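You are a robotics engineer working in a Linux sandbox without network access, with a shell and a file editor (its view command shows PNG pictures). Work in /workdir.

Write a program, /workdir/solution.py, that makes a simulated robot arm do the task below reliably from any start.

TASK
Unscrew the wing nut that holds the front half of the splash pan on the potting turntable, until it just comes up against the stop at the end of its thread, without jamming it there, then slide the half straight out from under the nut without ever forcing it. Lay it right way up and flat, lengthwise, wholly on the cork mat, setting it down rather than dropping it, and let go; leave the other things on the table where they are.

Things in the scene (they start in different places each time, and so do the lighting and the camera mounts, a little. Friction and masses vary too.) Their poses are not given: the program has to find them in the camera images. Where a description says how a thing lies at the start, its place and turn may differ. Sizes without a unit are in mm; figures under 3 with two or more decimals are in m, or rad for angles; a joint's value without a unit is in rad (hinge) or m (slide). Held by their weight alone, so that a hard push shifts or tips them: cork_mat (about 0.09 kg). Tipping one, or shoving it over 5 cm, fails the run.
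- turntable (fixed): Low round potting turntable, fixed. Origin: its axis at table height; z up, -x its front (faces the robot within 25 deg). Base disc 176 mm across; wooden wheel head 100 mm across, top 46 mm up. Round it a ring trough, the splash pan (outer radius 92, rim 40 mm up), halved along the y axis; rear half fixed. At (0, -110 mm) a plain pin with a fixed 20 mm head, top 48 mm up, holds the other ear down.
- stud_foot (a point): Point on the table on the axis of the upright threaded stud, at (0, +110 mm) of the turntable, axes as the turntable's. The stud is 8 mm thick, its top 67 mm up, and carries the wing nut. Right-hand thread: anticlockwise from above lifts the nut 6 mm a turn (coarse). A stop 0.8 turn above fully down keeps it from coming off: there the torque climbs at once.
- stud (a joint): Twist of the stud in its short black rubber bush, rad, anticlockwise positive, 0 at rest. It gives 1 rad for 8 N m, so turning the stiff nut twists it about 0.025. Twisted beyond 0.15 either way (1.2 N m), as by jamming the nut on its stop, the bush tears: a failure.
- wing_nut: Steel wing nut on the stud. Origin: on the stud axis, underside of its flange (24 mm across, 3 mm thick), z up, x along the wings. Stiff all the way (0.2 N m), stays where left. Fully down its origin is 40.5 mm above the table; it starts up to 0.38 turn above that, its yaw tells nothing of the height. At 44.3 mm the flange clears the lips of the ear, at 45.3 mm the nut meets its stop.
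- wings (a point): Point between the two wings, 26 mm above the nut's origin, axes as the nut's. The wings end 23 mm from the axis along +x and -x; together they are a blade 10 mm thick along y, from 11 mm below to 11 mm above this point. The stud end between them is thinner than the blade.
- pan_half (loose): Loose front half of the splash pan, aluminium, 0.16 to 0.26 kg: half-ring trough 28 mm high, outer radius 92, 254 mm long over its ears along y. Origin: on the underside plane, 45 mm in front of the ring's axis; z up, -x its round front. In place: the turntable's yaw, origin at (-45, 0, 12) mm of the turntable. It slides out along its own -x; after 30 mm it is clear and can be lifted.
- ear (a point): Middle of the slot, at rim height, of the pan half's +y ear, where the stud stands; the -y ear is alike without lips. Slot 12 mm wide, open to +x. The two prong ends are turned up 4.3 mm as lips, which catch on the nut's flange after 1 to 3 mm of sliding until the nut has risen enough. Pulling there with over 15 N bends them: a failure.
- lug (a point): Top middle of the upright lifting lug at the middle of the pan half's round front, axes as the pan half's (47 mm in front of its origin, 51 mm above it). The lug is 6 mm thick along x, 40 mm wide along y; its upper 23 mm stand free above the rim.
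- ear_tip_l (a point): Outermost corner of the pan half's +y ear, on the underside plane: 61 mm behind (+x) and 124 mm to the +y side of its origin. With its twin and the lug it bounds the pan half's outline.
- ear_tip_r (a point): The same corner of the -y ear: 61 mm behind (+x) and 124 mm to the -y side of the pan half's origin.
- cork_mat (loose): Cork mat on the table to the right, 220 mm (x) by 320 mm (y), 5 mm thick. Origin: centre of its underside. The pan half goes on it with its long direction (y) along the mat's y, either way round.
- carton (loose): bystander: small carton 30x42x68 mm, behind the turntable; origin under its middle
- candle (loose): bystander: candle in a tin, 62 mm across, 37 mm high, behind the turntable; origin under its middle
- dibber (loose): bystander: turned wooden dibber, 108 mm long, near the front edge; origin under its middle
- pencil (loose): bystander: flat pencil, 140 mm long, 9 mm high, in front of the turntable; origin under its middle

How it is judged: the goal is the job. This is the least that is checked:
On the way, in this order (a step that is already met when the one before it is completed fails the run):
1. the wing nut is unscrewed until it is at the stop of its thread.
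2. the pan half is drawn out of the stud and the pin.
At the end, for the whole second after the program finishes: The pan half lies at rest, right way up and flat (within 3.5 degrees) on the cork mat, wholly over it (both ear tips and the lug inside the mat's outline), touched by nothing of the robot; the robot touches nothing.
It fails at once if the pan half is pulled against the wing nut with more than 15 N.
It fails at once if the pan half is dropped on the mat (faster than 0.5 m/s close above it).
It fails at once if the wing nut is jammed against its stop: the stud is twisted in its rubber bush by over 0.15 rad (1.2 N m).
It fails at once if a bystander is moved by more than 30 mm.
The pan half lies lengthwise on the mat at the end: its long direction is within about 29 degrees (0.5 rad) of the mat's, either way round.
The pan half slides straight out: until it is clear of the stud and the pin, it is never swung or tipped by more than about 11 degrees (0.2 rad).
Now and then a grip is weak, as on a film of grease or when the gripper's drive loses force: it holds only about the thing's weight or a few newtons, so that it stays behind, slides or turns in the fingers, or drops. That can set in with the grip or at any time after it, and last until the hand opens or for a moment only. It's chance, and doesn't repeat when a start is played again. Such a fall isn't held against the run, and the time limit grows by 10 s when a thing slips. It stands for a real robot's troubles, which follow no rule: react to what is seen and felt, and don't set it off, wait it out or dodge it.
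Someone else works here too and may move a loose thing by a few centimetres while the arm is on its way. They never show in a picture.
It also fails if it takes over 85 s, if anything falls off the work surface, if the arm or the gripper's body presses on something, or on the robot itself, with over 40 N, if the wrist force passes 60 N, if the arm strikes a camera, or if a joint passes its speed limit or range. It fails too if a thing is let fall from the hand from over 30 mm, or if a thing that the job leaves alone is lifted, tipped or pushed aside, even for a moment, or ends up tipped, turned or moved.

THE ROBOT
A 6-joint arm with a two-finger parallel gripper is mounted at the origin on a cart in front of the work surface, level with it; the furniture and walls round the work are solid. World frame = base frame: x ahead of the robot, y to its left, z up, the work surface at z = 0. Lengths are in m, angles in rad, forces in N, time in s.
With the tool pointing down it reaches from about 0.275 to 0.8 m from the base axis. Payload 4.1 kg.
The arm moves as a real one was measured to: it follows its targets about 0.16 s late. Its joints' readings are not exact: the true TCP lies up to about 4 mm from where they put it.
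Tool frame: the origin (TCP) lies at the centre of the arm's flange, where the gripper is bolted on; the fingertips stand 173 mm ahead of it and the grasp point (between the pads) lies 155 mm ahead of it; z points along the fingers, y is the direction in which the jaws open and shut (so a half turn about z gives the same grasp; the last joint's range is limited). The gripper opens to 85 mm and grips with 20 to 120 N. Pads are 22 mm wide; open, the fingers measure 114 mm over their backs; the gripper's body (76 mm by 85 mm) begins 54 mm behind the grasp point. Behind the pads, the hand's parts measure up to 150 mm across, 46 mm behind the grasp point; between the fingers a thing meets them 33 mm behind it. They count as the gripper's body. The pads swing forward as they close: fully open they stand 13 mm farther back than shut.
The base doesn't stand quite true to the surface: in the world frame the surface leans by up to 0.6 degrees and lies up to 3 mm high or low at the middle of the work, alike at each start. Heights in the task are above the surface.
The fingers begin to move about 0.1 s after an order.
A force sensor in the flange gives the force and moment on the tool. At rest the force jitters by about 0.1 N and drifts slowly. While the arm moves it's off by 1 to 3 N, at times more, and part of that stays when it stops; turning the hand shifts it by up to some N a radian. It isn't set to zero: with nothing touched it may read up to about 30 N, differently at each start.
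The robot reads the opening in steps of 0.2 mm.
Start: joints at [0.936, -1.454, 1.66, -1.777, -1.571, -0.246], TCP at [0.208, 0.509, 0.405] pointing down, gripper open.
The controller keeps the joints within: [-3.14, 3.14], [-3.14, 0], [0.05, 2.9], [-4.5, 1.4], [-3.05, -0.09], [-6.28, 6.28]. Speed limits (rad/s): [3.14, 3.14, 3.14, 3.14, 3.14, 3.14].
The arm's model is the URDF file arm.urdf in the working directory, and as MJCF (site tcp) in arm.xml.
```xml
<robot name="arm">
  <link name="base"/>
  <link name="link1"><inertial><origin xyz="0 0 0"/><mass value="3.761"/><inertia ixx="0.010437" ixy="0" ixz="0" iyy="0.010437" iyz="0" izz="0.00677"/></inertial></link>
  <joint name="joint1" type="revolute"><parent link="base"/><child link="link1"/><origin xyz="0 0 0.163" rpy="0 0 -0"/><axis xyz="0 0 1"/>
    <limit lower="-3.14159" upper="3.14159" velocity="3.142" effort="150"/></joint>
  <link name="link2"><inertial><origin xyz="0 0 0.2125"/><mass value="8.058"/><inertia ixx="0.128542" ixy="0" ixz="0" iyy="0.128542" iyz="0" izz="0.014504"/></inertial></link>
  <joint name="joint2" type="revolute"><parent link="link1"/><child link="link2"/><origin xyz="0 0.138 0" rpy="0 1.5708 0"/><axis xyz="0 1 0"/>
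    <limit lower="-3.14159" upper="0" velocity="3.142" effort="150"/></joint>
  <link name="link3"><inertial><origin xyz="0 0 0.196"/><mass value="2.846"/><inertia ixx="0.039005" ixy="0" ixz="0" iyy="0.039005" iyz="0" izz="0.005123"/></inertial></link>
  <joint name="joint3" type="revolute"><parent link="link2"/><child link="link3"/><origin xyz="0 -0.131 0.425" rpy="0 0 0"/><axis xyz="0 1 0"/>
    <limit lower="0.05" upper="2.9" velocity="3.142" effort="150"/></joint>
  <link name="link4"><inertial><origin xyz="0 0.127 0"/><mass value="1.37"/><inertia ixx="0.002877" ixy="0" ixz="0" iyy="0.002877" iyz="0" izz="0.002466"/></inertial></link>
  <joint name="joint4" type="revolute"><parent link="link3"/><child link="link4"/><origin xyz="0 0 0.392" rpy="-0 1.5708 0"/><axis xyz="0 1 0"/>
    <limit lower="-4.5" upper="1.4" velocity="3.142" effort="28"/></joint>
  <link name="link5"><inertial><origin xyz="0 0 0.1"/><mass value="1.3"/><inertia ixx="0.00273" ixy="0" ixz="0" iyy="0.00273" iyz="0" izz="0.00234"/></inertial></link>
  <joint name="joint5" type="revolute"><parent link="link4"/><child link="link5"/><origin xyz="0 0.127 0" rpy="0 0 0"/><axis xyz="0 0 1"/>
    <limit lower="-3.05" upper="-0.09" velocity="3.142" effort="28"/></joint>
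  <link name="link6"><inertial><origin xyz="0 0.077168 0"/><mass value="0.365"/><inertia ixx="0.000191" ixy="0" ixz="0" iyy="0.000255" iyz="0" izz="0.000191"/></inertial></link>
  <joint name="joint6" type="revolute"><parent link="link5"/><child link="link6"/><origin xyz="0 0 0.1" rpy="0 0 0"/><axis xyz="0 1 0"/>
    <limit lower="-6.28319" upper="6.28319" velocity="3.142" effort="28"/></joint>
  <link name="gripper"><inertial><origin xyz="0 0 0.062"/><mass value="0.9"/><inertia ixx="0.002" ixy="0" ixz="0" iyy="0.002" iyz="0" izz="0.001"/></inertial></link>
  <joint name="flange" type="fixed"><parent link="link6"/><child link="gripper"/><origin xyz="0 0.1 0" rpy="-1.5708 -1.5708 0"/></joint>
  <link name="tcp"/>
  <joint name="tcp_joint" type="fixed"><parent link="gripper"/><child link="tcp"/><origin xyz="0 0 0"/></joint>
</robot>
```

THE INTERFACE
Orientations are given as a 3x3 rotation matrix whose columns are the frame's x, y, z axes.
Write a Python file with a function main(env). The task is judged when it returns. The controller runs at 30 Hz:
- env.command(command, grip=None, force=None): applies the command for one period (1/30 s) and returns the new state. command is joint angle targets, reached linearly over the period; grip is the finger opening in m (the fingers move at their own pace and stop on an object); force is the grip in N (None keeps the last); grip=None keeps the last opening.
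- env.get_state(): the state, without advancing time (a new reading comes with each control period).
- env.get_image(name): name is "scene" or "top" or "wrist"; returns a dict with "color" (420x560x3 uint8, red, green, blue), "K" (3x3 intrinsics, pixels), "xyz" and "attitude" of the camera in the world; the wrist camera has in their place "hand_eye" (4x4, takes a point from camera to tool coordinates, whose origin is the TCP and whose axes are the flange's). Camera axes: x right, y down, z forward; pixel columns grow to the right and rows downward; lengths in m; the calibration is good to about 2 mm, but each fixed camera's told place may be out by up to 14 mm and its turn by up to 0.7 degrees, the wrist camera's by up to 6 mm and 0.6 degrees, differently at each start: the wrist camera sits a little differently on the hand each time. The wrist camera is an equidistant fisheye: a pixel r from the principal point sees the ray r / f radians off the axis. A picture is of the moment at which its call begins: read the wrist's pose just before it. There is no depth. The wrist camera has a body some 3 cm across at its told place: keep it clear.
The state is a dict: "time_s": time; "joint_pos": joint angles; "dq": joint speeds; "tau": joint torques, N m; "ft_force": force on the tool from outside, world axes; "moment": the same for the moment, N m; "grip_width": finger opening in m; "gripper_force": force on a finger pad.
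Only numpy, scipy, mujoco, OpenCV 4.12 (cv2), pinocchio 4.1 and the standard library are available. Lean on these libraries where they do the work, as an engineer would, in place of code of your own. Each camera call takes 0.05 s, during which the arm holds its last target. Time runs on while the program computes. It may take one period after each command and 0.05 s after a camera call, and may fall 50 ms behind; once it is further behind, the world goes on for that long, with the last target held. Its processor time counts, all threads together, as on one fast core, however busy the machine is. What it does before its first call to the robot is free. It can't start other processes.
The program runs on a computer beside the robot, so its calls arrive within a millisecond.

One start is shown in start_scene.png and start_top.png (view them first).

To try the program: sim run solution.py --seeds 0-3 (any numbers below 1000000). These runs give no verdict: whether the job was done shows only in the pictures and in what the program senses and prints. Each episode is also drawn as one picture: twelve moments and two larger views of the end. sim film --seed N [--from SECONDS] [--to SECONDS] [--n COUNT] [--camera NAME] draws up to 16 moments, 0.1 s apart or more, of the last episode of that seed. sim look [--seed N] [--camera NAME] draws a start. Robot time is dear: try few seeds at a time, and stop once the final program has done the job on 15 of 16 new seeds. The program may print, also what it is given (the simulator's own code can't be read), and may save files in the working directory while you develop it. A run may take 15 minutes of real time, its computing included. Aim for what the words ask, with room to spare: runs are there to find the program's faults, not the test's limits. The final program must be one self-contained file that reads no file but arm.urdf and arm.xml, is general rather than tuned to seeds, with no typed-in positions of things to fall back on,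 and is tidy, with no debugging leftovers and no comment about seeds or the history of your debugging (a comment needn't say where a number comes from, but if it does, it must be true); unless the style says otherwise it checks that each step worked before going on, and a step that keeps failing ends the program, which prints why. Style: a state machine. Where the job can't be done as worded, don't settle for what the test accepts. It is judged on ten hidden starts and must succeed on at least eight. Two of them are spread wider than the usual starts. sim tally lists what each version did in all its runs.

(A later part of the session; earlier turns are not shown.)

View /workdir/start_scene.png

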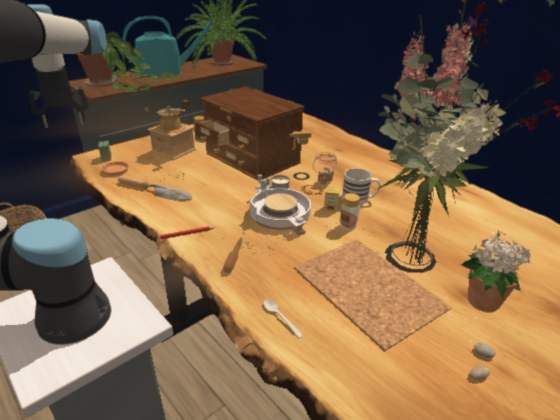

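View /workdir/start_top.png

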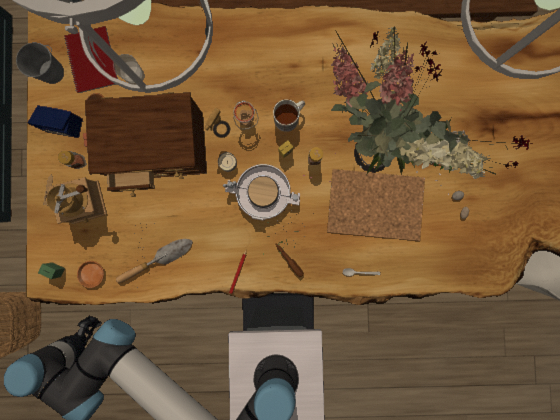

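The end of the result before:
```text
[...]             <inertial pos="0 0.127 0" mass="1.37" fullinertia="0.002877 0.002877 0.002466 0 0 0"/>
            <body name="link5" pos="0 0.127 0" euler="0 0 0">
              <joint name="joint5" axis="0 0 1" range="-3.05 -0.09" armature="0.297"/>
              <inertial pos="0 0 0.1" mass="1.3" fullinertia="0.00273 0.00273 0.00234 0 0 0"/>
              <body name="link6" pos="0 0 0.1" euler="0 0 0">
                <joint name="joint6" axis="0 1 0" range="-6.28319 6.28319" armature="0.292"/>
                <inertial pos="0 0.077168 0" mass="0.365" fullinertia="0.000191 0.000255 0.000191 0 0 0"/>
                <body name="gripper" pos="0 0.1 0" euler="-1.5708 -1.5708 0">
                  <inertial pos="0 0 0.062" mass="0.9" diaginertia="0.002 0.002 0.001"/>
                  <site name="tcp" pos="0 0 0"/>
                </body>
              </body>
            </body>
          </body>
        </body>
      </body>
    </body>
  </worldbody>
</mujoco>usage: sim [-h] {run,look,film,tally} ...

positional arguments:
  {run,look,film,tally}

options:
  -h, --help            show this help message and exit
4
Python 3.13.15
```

```bash
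cd /workdir; sim run --help; sim look --help; sim film --help; for s in 1 2 3 4 5 6; do sim look --seed $s; done; ls pics
```

```text
usage: sim run [-h] [--seeds SEEDS] [--film] program

positional arguments:
  program

options:
  -h, --help     show this help message and exit
  --seeds SEEDS
  --film
usage: sim look [-h] [--seed SEED] [--camera CAMERA]

options:
  -h, --help       show this help message and exit
  --seed SEED
  --camera CAMERA
usage: sim film [-h] [--seed SEED] [--from START] [--to STOP] [--n N]
                [--camera CAMERA]

options:
  -h, --help       show this help message and exit
  --seed SEED
  --from START
  --to STOP
  --n N
  --camera CAMERA
picture: /workdir/pics/look_1.png
picture: /workdir/pics/look_2.png
picture: /workdir/pics/look_3.png
picture: /workdir/pics/look_4.png
picture: /workdir/pics/look_5.png
picture: /workdir/pics/look_6.png
look_1.png
look_2.png
look_3.png
look_4.png
look_5.png
look_6.png
```

View /workdir/pics/look_1.png

View /workdir/pics/look_2.png

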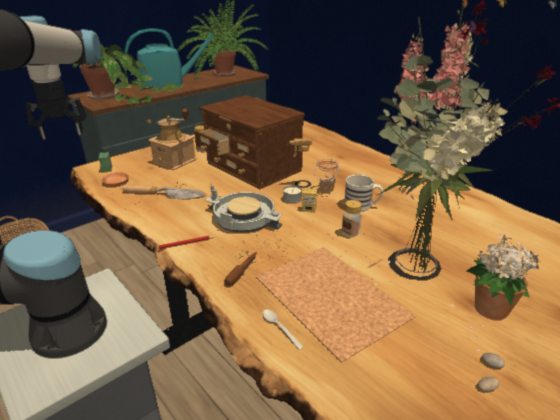

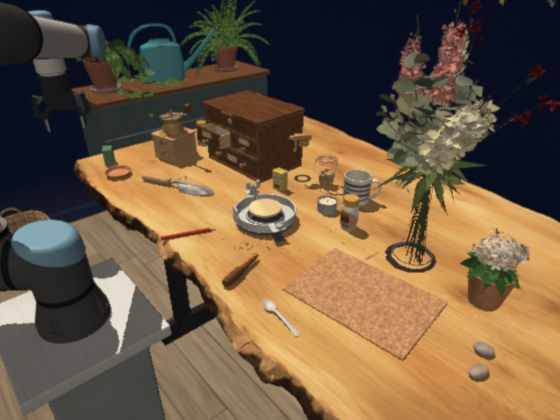

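```bash
cd /workdir; for s in 1 2 3 4 5 6 7 8 9 10 11 12; do sim look --seed $s --camera top; done; sim look --seed 1 --camera wrist; ls pics
mkdir -p dev; cat > dev/p0.py <<'E'
import numpy as np, pickle
def main(env):
    np.set_printoptions(precision=4,suppress=True)
    print(env.get_state())
    for n in ("scene","top","wrist"):
        im=env.get_image(n)
        print(n,{k:v for k,v in im.items() if k!='color'})
E
sim run dev/p0.py --seeds 0
```

```text
picture: /workdir/pics/look_7.png
picture: /workdir/pics/look_8.png
picture: /workdir/pics/look_9.png
picture: /workdir/pics/look_10.png
picture: /workdir/pics/look_11.png
picture: /workdir/pics/look_12.png
picture: /workdir/pics/look_13.png
picture: /workdir/pics/look_14.png
picture: /workdir/pics/look_15.png
picture: /workdir/pics/look_16.png
picture: /workdir/pics/look_17.png
picture: /workdir/pics/look_18.png
picture: /workdir/pics/look_19.png
look_1.png
look_10.png
look_11.png
look_12.png
look_13.png
look_14.png
look_15.png
look_16.png
look_17.png
look_18.png
look_19.png
look_2.png
look_3.png
look_4.png
look_5.png
look_6.png
look_7.png
look_8.png
look_9.png
seed 0: ran (1.45 s)
  peaks (forces smoothed over 0.04 s; joint_speed as a share of its limit): {'wrist_N': 0.02, 'joint_speed': 0.0}
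  printed:
    {'time_s': 0.0, 'joint_pos': array([ 0.9359, -1.4535,  1.66  , -1.7773, -1.5708, -0.2461]), 'dq': array([ 0.0005, -0.0002, -0.0009, -0.    , -0.0007, -0.0001]), 'tau': array([ -0.0528, -27.6298, -22.6841,  -2.5327,  -0.0064,   0.0058]), 'ft_force': array([  9.7886,  18.5292, -31.0183]), 'moment': array([ 0.4561, -0.5723, -0.1972]), 'gripper_force': 0.0, 'grip_width': 0.085428}
    scene {'K': array([[427.3533,   0.    , 281.1873],
           [  0.    , 427.3533, 212.2398],
           [  0.    ,   0.    ,   1.    ]]), 'xyz': array([-0.1019, -0.8196,  0.6957]), 'attitude': array([[ 0.7478, -0.3645,  0.5549],
           [-0.6631, -0.3689,  0.6513],
           [-0.0328, -0.855 , -0.5176]])}
    top {'K': array([[403.2986,   0.    , 281.4754],
           [  0.    , 403.2986, 208.5513],
           [  0.    ,   0.    ,   1.    ]]), 'xyz': array([0.5321, 0.003 , 1.3866]), 'attitude': array([[-0.003 , -0.999 ,  0.0454],
           [-1.    ,  0.0027, -0.006 ],
           [ 0.0059, -0.0454, -0.999 ]])}
    wrist {'K': array([[325.1923,   0.    , 284.1513],
           [  0.    , 325.1923, 213.9776],
           [  0.    ,   0.    ,   1.    ]]), 'hand_eye': array([[ 0.0007, -0.956 , -0.2932,  0.0747],
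           [ 1.    ,  0.0005,  0.0005,  0.0026],
           [-0.0003, -0.2932,  0.956 ,  0.0303],
           [ 0.    ,  0.    ,  0.    ,  1.    ]])}
1 run
```

```bash
cd /workdir; python3 -c "
import cv2,numpy as np
ims=[cv2.imread(f'pics/look_{i}.png')[100:310,170:480] for i in range(7,19)]
ims=[cv2.resize(i,None,fx=1.7,fy=1.7,interpolation=cv2.INTER_CUBIC) for i in ims]
cv2.imwrite('dev/m.png',np.vstack([np.hstack(ims[i:i+3]) for i in range(0,12,3)]))"
```

View /workdir/dev/m.png

View /workdir/pics/look_19.png

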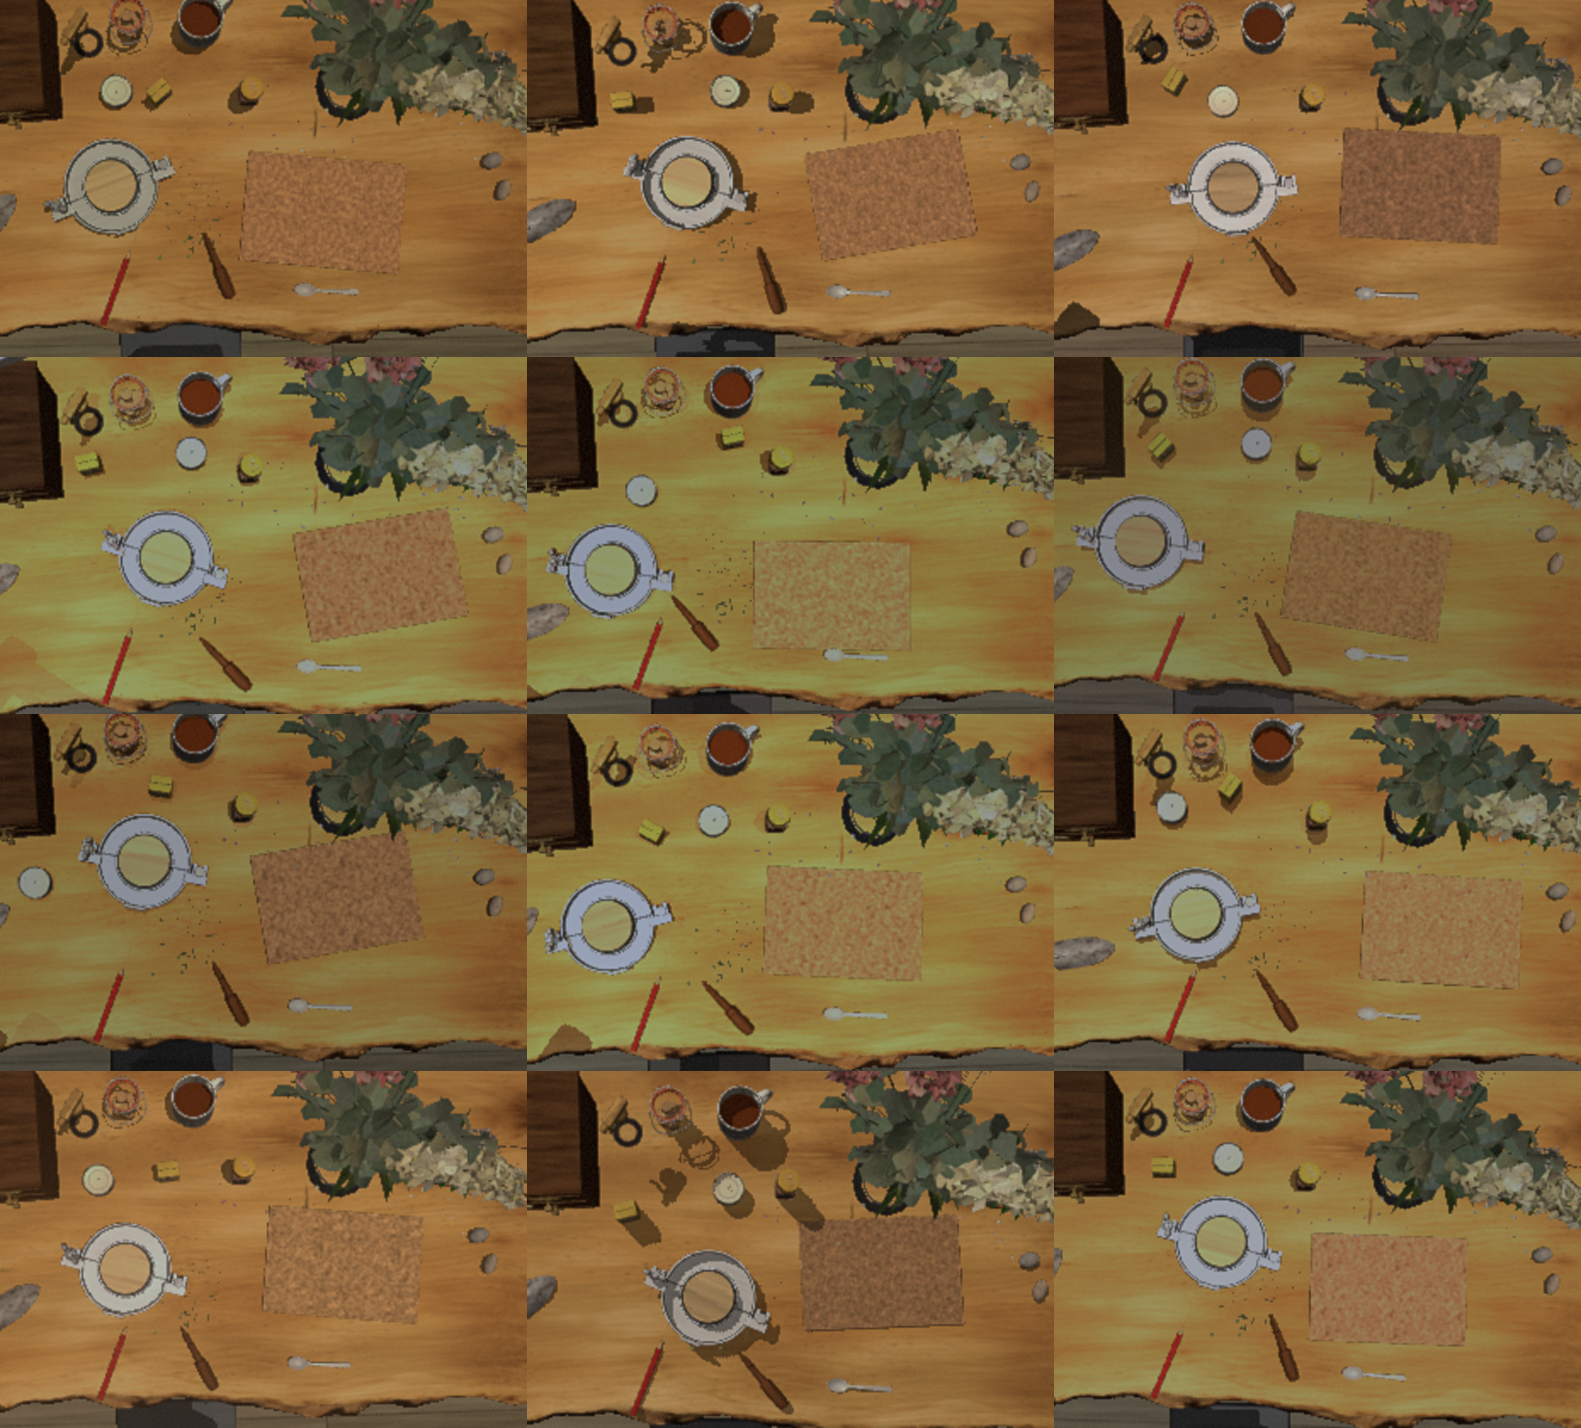

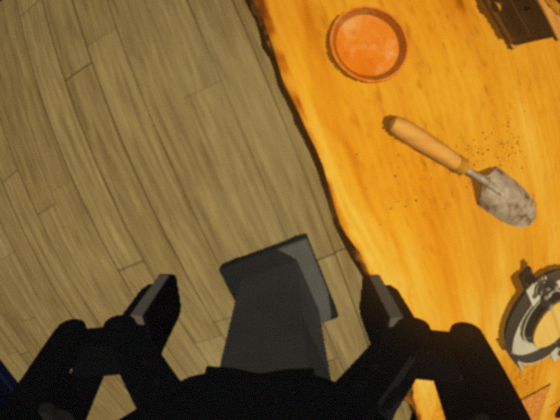

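```bash
cd /workdir; cat > dev/base.py <<'E'
import numpy as np, cv2, mujoco, pickle
from scipy.spatial.transform import Rotation as Rot
cv2.setNumThreads(1)
DT=1/30
M=mujoco.MjModel.from_xml_path('arm.xml'); D=mujoco.MjData(M)
def fk(q):
    D.qpos[:]=q; mujoco.mj_kinematics(M,D)
    T=np.eye(4); T[:3,:3]=D.site_xmat[0].reshape(3,3); T[:3,3]=D.site_xpos[0]; return T
def ik(p,R,q):
    q=q.copy(); J=np.zeros((6,6))
    for _ in range(30):
        T=fk(q); e=np.r_[p-T[:3,3],Rot.from_matrix(R@T[:3,:3].T).as_rotvec()]
        if np.abs(e).max()<1e-6: break
        mujoco.mj_comPos(M,D); mujoco.mj_jacSite(M,D,J[:3],J[3:],0)
        q+=np.linalg.solve(J,e)
    return q
def down(yaw):
    c,s=np.cos(yaw),np.sin(yaw)
    return np.array([[c,s,0],[s,-c,0],[0,0,-1.]])
def coarse(im):
    res=0.003
    xs=np.arange(0.25,0.9,res); ys=np.arange(-0.3,0.45,res)
    X,Y=np.meshgrid(xs,ys,indexing='ij')
    P=(np.dstack([X,Y,0*X+.035])-im['xyz'])@im['attitude']@im['K'].T
    o=cv2.remap(im['color'],(P[...,0]/P[...,2]).astype('f4'),(P[...,1]/P[...,2]).astype('f4'),cv2.INTER_LINEAR).astype('f4')
    g=np.clip(o[...,2]/(o[...,0]+5),0,.9)
    u=np.arange(-45,46)*res; U,V=np.meshgrid(u,u,indexing='ij'); r=np.hypot(U,V)
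    best=None
    for yaw in np.radians(np.arange(-45,46,3)):
        a=U*np.cos(yaw)+V*np.sin(yaw); b=-U*np.sin(yaw)+V*np.cos(yaw)
        t=(((r>.052)&(r<.092))|((abs(a)<.016)&(abs(b)>.06)&(abs(b)<.127))).astype('f4')
        s=cv2.matchTemplate(g,t,cv2.TM_CCOEFF_NORMED); i=np.unravel_index(s.argmax(),s.shape)
        if best is None or s[i]>best[0]: best=(s[i],xs[i[0]+45],ys[i[1]+45],yaw)
    return best
class A:
    def __init__(s,env):
        s.env=env; s.st=env.get_state(); s.q=s.st['joint_pos'].copy(); T=fk(s.q); s.p=T[:3,3]; s.yaw=np.arctan2(T[1,0],T[0,0])
    def step(s,p,yaw,**k):
        s.q=ik(p,down(yaw),s.q); s.p=np.array(p); s.yaw=yaw; s.st=s.env.command(s.q,**k)
    def move(s,p,yaw,v=.35,w=1.5):
        p=np.array(p);p0,y0=s.p,s.yaw; n=int(30*max(.4,1.6*np.linalg.norm(p-p0)/v,1.6*abs(yaw-y0)/w))
        for i in range(1,n+1):
            u=i/n;u=u*u*(3-2*u); s.step(p0+(p-p0)*u,y0+(yaw-y0)*u)
    def wait(s,t,**k):
        for i in range(int(t*30)): s.step(s.p,s.yaw,**k)
    def snap(s,n='wrist'):
        q=s.env.get_state()['joint_pos']; im=s.env.get_image(n); im['T']=fk(q); im['q']=q; return im
E
cat dev/base.py > dev/p1.py; cat >> dev/p1.py <<'E'
def main(env):
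    a=A(env); out={'top':a.snap('top'),'scene':a.snap('scene'),'w':[]}
    sc,x,y,yaw=coarse(out['top']); print(sc,x,y,yaw,a.yaw); out['c']=(x,y,yaw)
    c=np.array([x,y,0]); st=c+.11*np.array([-np.sin(yaw),np.cos(yaw),0])
    for p,yw in [(c+[0,0,.33],np.pi),(st+[0,0,.29],np.pi),(st+[0,0,.29],1.5*np.pi),(c+[0,0,.30],2*np.pi-.3),(c+[-.08,0,.29],2*np.pi-.3),([.48,-.3,.35],1.5*np.pi)]:
        a.move(p,yw if a.yaw>0 else yw-2*np.pi); a.wait(.4); out['w'].append(a.snap()); print(a.q.round(2))
    out['top2']=a.snap('top');out['scene2']=a.snap('scene')
    pickle.dump(out,open('dev/d_%d_%d.pkl'%(x*1000,y*1000),'wb'))
E
sim run dev/p1.py --seeds 1; ls dev
```

```text
seed 1: ran (12.47 s)
  peaks (forces smoothed over 0.04 s; joint_speed as a share of its limit): {'wrist_N': 1.6, 'joint_speed': 0.6}
  printed:
    0.90968174 0.5500000000000003 0.1410000000000004 0.3665191429188092 1.1820036732098853
    [ 0.01 -1.36  1.75 -1.96 -1.57 -3.13]
    [ 0.21 -1.32  1.82 -2.06 -1.57 -2.94]
    [ 0.21 -1.32  1.82 -2.06 -1.57 -4.51]
    [ 0.01 -1.33  1.79 -2.04 -1.57 -5.97]
    [ 0.01 -1.49  2.02 -2.1  -1.57 -5.97]
    [-0.8  -1.38  1.72 -1.91 -1.57 -5.51]
seed 1 drawn, picture: /workdir/pics/film_2_1.png
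1 run
base.py
d_550_141.pkl
m.png
p0.py
p1.py
```

```bash
cd /workdir; cat > dev/show.py <<'E'
import pickle,sys,cv2,numpy as np
d=pickle.load(open(sys.argv[1],'rb'))
ims=[i['color'][...,::-1] for i in d['w']+[d['top2'],d['scene2'],d['scene']]]
cv2.imwrite('dev/m.png',np.vstack([np.hstack(ims[i:i+3]) for i in range(0,9,3)]))
E
python3 dev/show.py dev/d_550_141.pkl
```

View /workdir/dev/m.png

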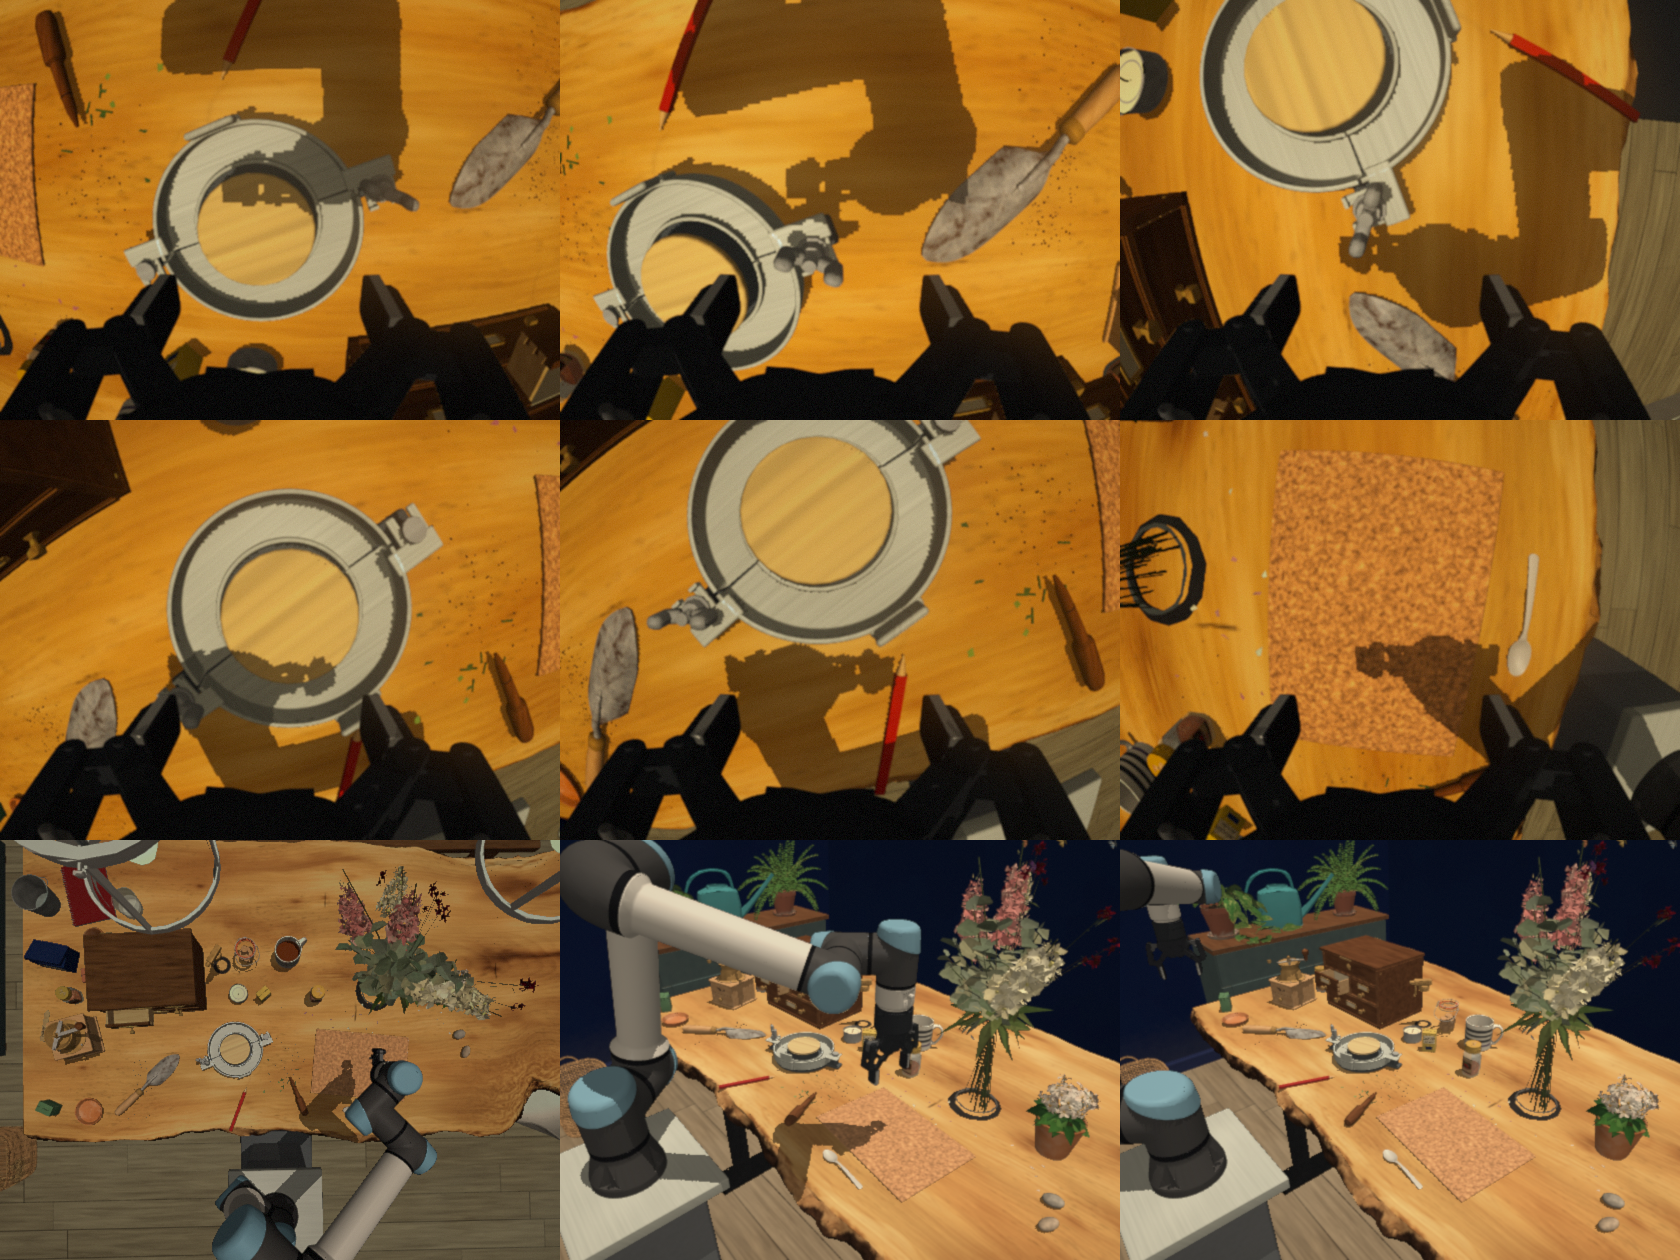

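```bash
cd /workdir; cat > dev/z.py <<'E'
import pickle,sys,cv2,numpy as np
d=pickle.load(open('dev/d_550_141.pkl','rb'))
w=[i['color'][...,::-1] for i in d['w']]
def cr(i,x,y): return cv2.resize(w[i][y-55:y+55,x-65:x+65],None,fx=4,fy=4,interpolation=cv2.INTER_CUBIC)
ims=[cr(0,380,190),cr(1,250,250),cr(2,255,210),cr(4,130,185),cr(3,405,110),cr(4,335,200),cr(0,215,135),cr(0,150,260),cr(1,85,200)]
cv2.imwrite('dev/m.png',np.vstack([np.hstack(ims[i:i+3]) for i in range(0,9,3)]))
E
python3 dev/z.py
```

View /workdir/dev/m.png

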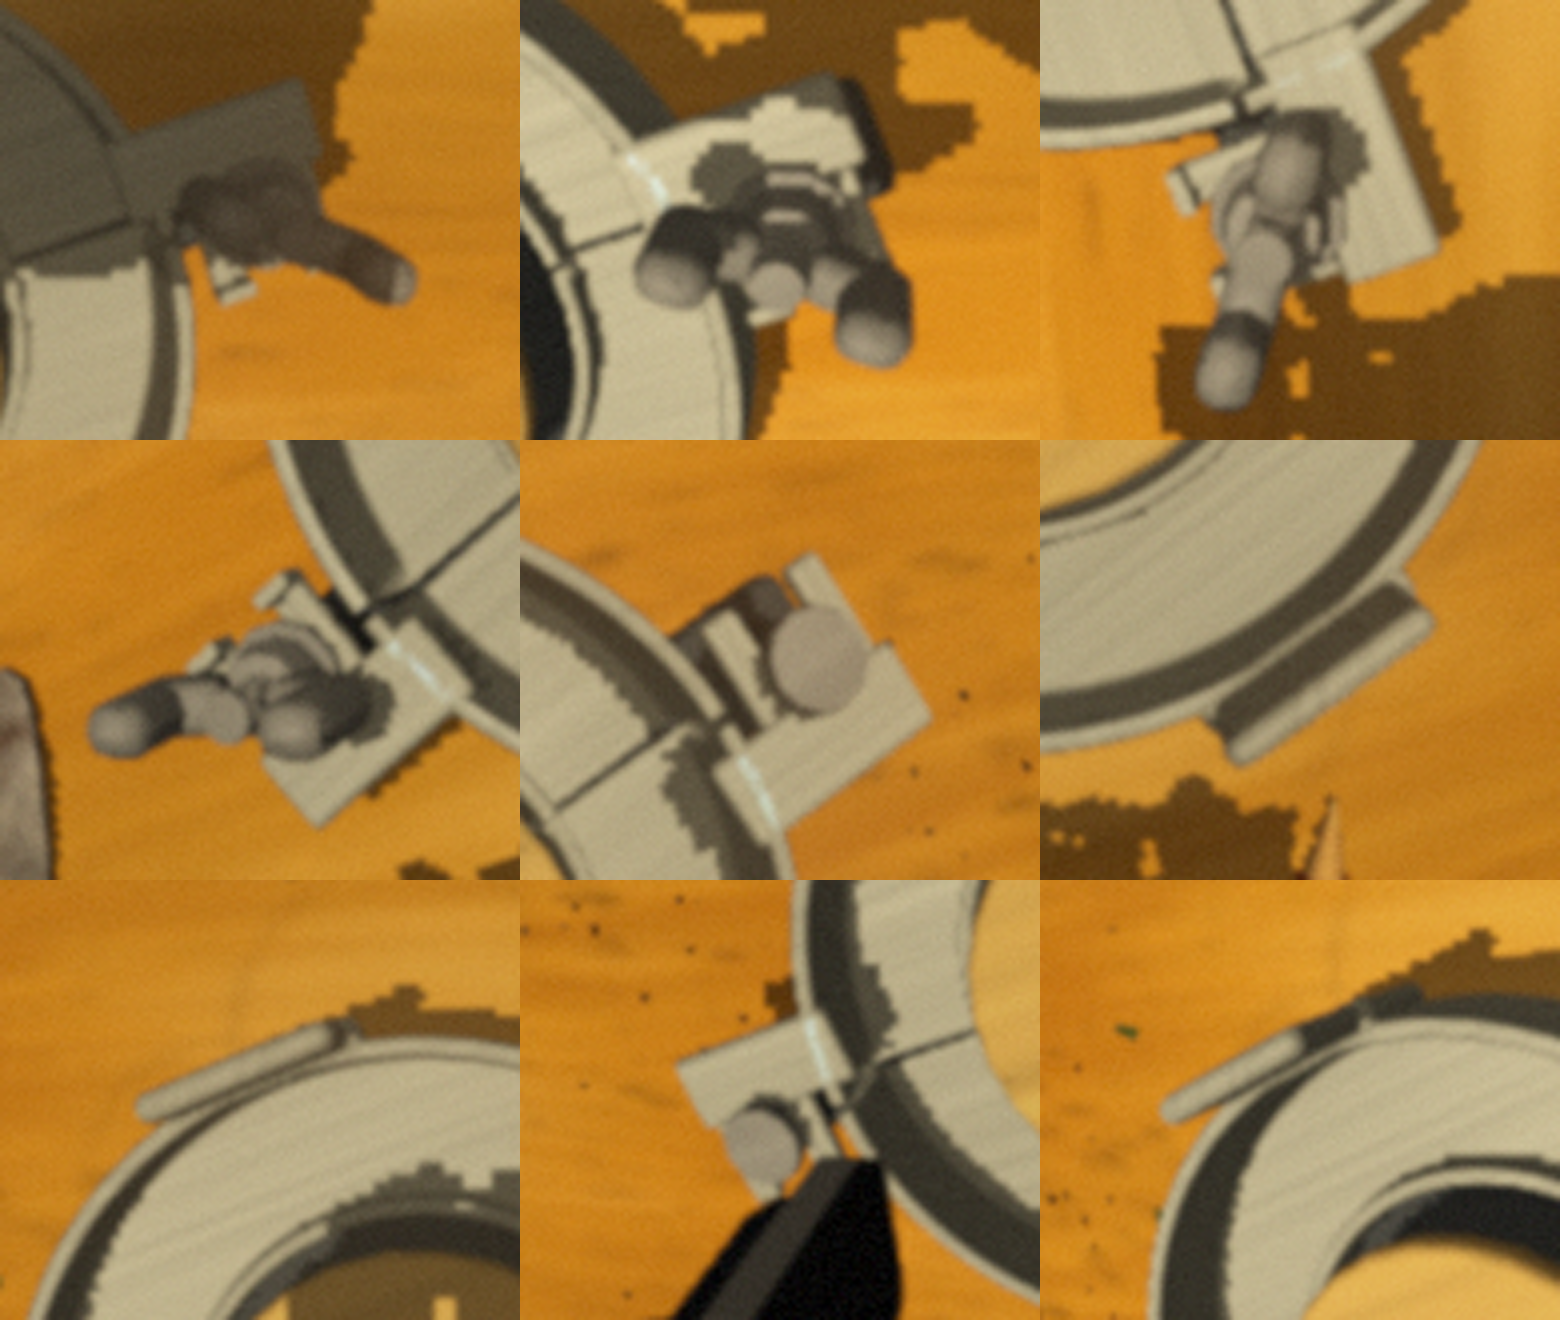

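```bash
cd /workdir; cat dev/base.py > dev/p1.py; cat >> dev/p1.py <<'E'
def main(env):
    a=A(env); out={'top':a.snap('top'),'scene':a.snap('scene'),'w':[]}
    sc,x,y,yaw=coarse(out['top']); print(sc,x,y,yaw,a.yaw); out['c']=(x,y,yaw)
    c=np.array([x,y,0]); R=Rot.from_euler('z',yaw).as_matrix(); pi=np.pi
    a.move([c[0]-.08,c[1]+.1,.40],1.3)
    for p,yw in [(c+R@[0,.02,.31],yaw+pi/2),(c+R@[-.0,0.02,.29],yaw+pi),(c+R@[0,.07,.29],yaw+1.5*pi),(c+R@[-.04,0.02,.29],yaw+2*pi-.5),([.47,-.27,.26],pi/2),([.48,-.3,.38],pi)]:
        a.move(p,yw,w=2); a.wait(.4); out['w'].append(a.snap()); print(a.st['ft_force'].round(2),a.st['moment'].round(3))
    out['top2']=a.snap('top');out['scene2']=a.snap('scene')
    pickle.dump(out,open('dev/e_%d_%d.pkl'%(x*1000,y*1000),'wb'))
E
sim run dev/p1.py --seeds 4,6,7,11; ls dev
```

```text
seed 4: ran (14.6 s)
  peaks (forces smoothed over 0.04 s; joint_speed as a share of its limit): {'wrist_N': 1.52, 'joint_speed': 0.62}
  printed:
    0.8638784 0.5590000000000003 0.0240000000000003 -0.3665191429188092 1.1820036732359478
    [-21.32  -1.35  -5.86] [ 0.023  0.663 -0.243]
    [-15.72  -2.6   -5.89] [-0.1    0.533  0.017]
    [-14.97   2.46  -6.33] [-0.004  0.433  0.167]
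    [-17.59   5.77  -7.06] [ 0.148  0.451 -0.011]
    [-20.89  -2.15  -5.74] [-0.013  0.659 -0.208]
    [-15.14  -1.29  -6.69] [-0.093  0.518  0.09 ]
seed 6: ran (14.27 s)
  peaks (forces smoothed over 0.04 s; joint_speed as a share of its limit): {'wrist_N': 1.6, 'joint_speed': 0.61}
  printed:
    0.896053 0.5620000000000003 0.17700000000000043 -0.10471975511965978 1.1819916731765274
    [-11.49  25.63   3.2 ] [0.663 0.238 0.367]
    [-16.45  20.81   2.79] [0.679 0.411 0.933]
    [-12.27  15.81   2.9 ] [ 0.53   0.421 -0.117]
    [-7.38 18.03  3.31] [ 0.483  0.326 -0.688]
    [-12.34  24.95   2.85] [0.684 0.28  0.439]
    [-16.39  20.18   2.1 ] [0.644 0.428 0.892]
seed 7: ran (14.9 s)
  peaks (forces smoothed over 0.04 s; joint_speed as a share of its limit): {'wrist_N': 1.51, 'joint_speed': 0.62}
  printed:
    0.88613296 0.6430000000000003 0.04500000000000032 -0.20943951023931956 1.1820036732098855
    [  5.   -17.26   2.07] [-0.376 -0.113  0.052]
    [  0.92 -16.88   2.81] [-0.411  0.011  0.199]
    [  1.01 -20.56   1.9 ] [-0.511 -0.04  -0.12 ]
    [  3.18 -21.46   1.53] [-0.497 -0.106 -0.29 ]
    [  5.41 -17.34   1.83] [-0.381 -0.107  0.091]
    [  0.48 -17.21   1.99] [-0.417 -0.002  0.183]
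seed 11: ran (14.57 s)
  peaks (forces smoothed over 0.04 s; joint_speed as a share of its limit): {'wrist_N': 1.51, 'joint_speed': 0.63}
  printed:
    0.91370755 0.5020000000000002 2.7755575615628914e-16 -0.3665191429188092 1.1820036732478898
    [-15.04   8.93 -11.29] [-0.167 -0.062  0.166]
    [-11.55  11.3  -10.81] [-0.051 -0.17  -0.116]
    [-13.81  13.94 -10.52] [ 0.062 -0.06  -0.163]
    [-15.43  12.73 -11.58] [0.01  0.046 0.033]
    [-13.29   9.16 -10.82] [-0.158 -0.094  0.107]
    [-11.99  12.87 -11.54] [-0.025 -0.162 -0.177]
seed 4 drawn, picture: /workdir/pics/film_6_4.png
seed 6 drawn, picture: /workdir/pics/film_6_6.png
seed 7 drawn, picture: /workdir/pics/film_6_7.png
seed 11 drawn, picture: /workdir/pics/film_6_11.png
4 run
base.py
d_550_141.pkl
e_502_0.pkl
e_559_24.pkl
e_562_177.pkl
e_643_45.pkl
m.png
p0.py
p1.py
show.py
z.py
```

```bash
cd /workdir; cat > dev/show.py <<'E'
import pickle,sys,cv2,numpy as np,glob
rows=[]
for f in sorted(glob.glob('dev/e_*.pkl')):
    d=pickle.load(open(f,'rb'))
    rows.append(np.vstack([cv2.resize(i['color'][...,::-1],None,fx=.75,fy=.75,interpolation=cv2.INTER_AREA) for i in d['w']]))
cv2.imwrite('dev/m.png',np.hstack(rows))
E
python3 dev/show.py
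```

View /workdir/dev/m.png

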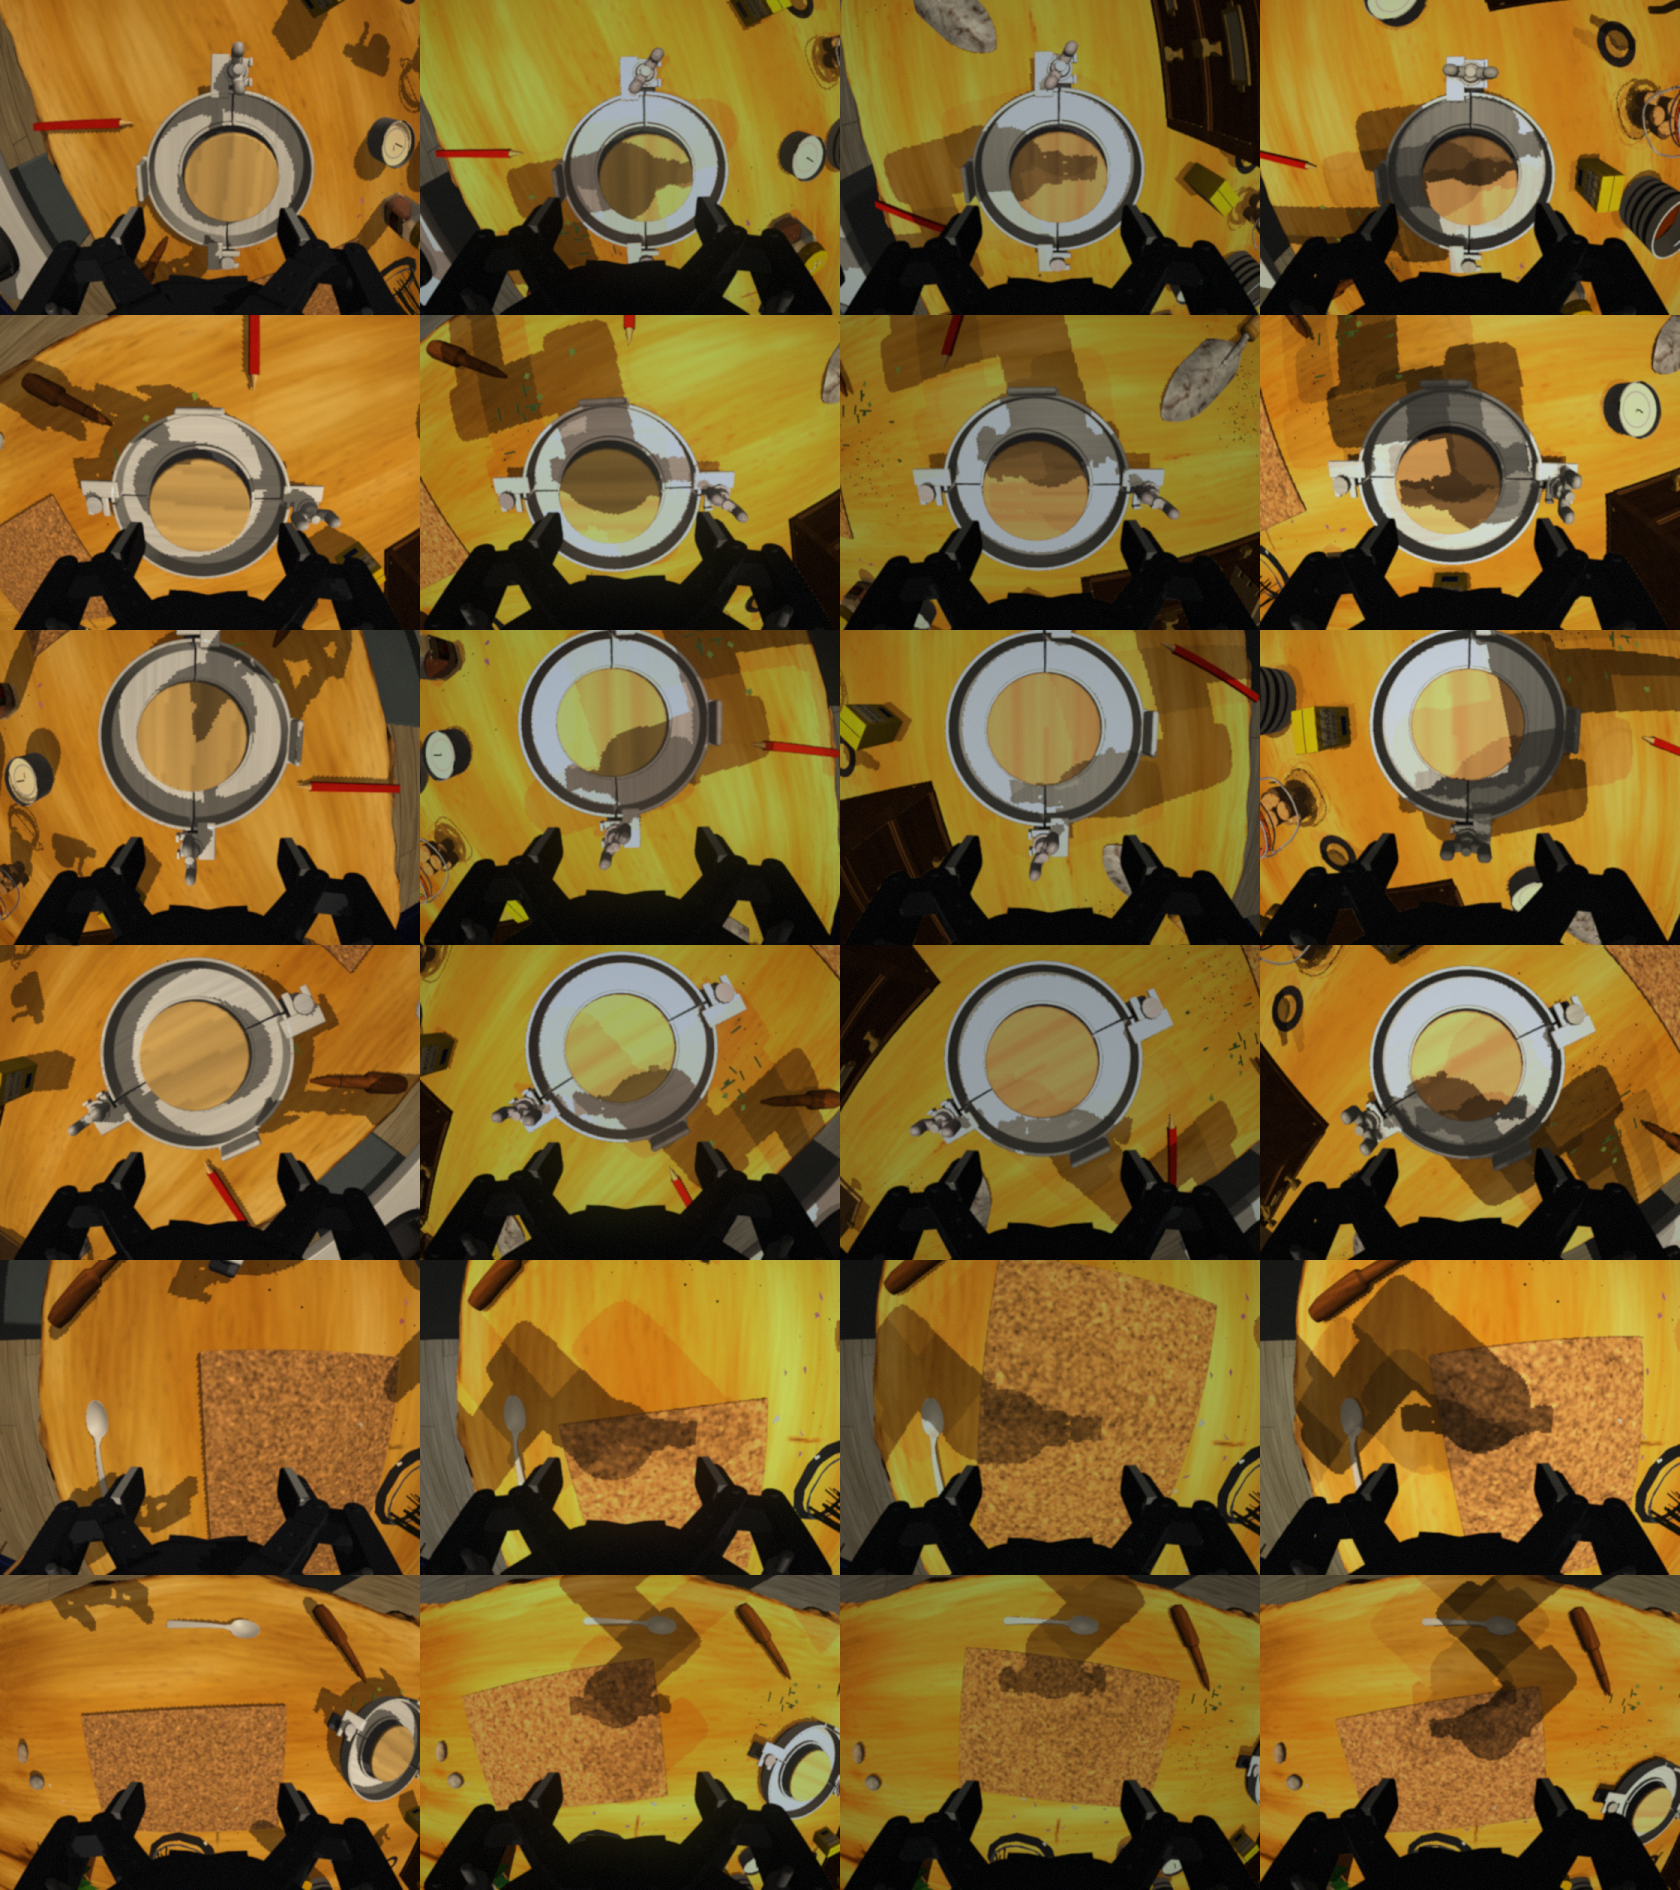

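```bash
cd /workdir; cat > dev/f.py <<'E'
import pickle,sys,cv2,numpy as np,glob
def grey(c):
    c=c.astype('f4'); return (c[...,2]+1)/(np.maximum(c[...,0],c[...,1])+6)
def speck(c,k=5,s=.7):
    l=np.log(cv2.GaussianBlur(c[...,:2].astype('f4').mean(2),(0,0),s)+8)
    return cv2.medianBlur(np.abs(l-cv2.medianBlur(l,5)),5)
def speck2(c,s,k):
    l=np.log(cv2.GaussianBlur(c[...,:2].astype('f4').mean(2),(0,0),s)+8)
    e=np.ones((k,k),'u1')
    d=cv2.morphologyEx(l,cv2.MORPH_CLOSE,e)-cv2.morphologyEx(l,cv2.MORPH_OPEN,e)
    return cv2.medianBlur(d,5)
rows=[]
cm=lambda g:cv2.applyColorMap(np.clip(g*255,0,255).astype('u1'),cv2.COLORMAP_TURBO)
for f in sorted(glob.glob('dev/e_*.pkl')):
    d=pickle.load(open(f,'rb'))
    ims=[cm(grey(d['w'][i]['color'])) for i in (1,3)]+[cm(speck2(d['w'][4]['color'],1,9)*4),cm(speck2(d['top']['color'],.5,5)*6)]
    rows.append(np.vstack([cv2.resize(i,None,fx=.75,fy=.75,interpolation=cv2.INTER_AREA) for i in ims]))
cv2.imwrite('dev/m.png',np.hstack(rows))
# chest height by triangulation
d=pickle.load(open('dev/d_550_141.pkl','rb'))
def ray(im,u): v=im['attitude']@np.linalg.solve(im['K'],[*u,1]); return im['xyz'],v/np.linalg.norm(v)
def tri(a,b):
    (p,u),(q,v)=a,b; t=np.linalg.lstsq(np.c_[u,-v],q-p,rcond=None)[0]; return p+t[0]*u,q+t[1]*v
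print(tri(ray(d['top'],(194,166)),ray(d['scene'],(259,131))))
print(tri(ray(d['top'],(206,168)),ray(d['scene'],(258,184))))
E
python3 dev/f.py
```

View /workdir/dev/m.png

```text
(array([0.67340053, 0.23606199, 0.22243621]), array([0.70304046, 0.21258031, 0.22142498]))
(array([0.69124856, 0.2363149 , 0.02987373]), array([0.70307506, 0.22716535, 0.02972238]))
```

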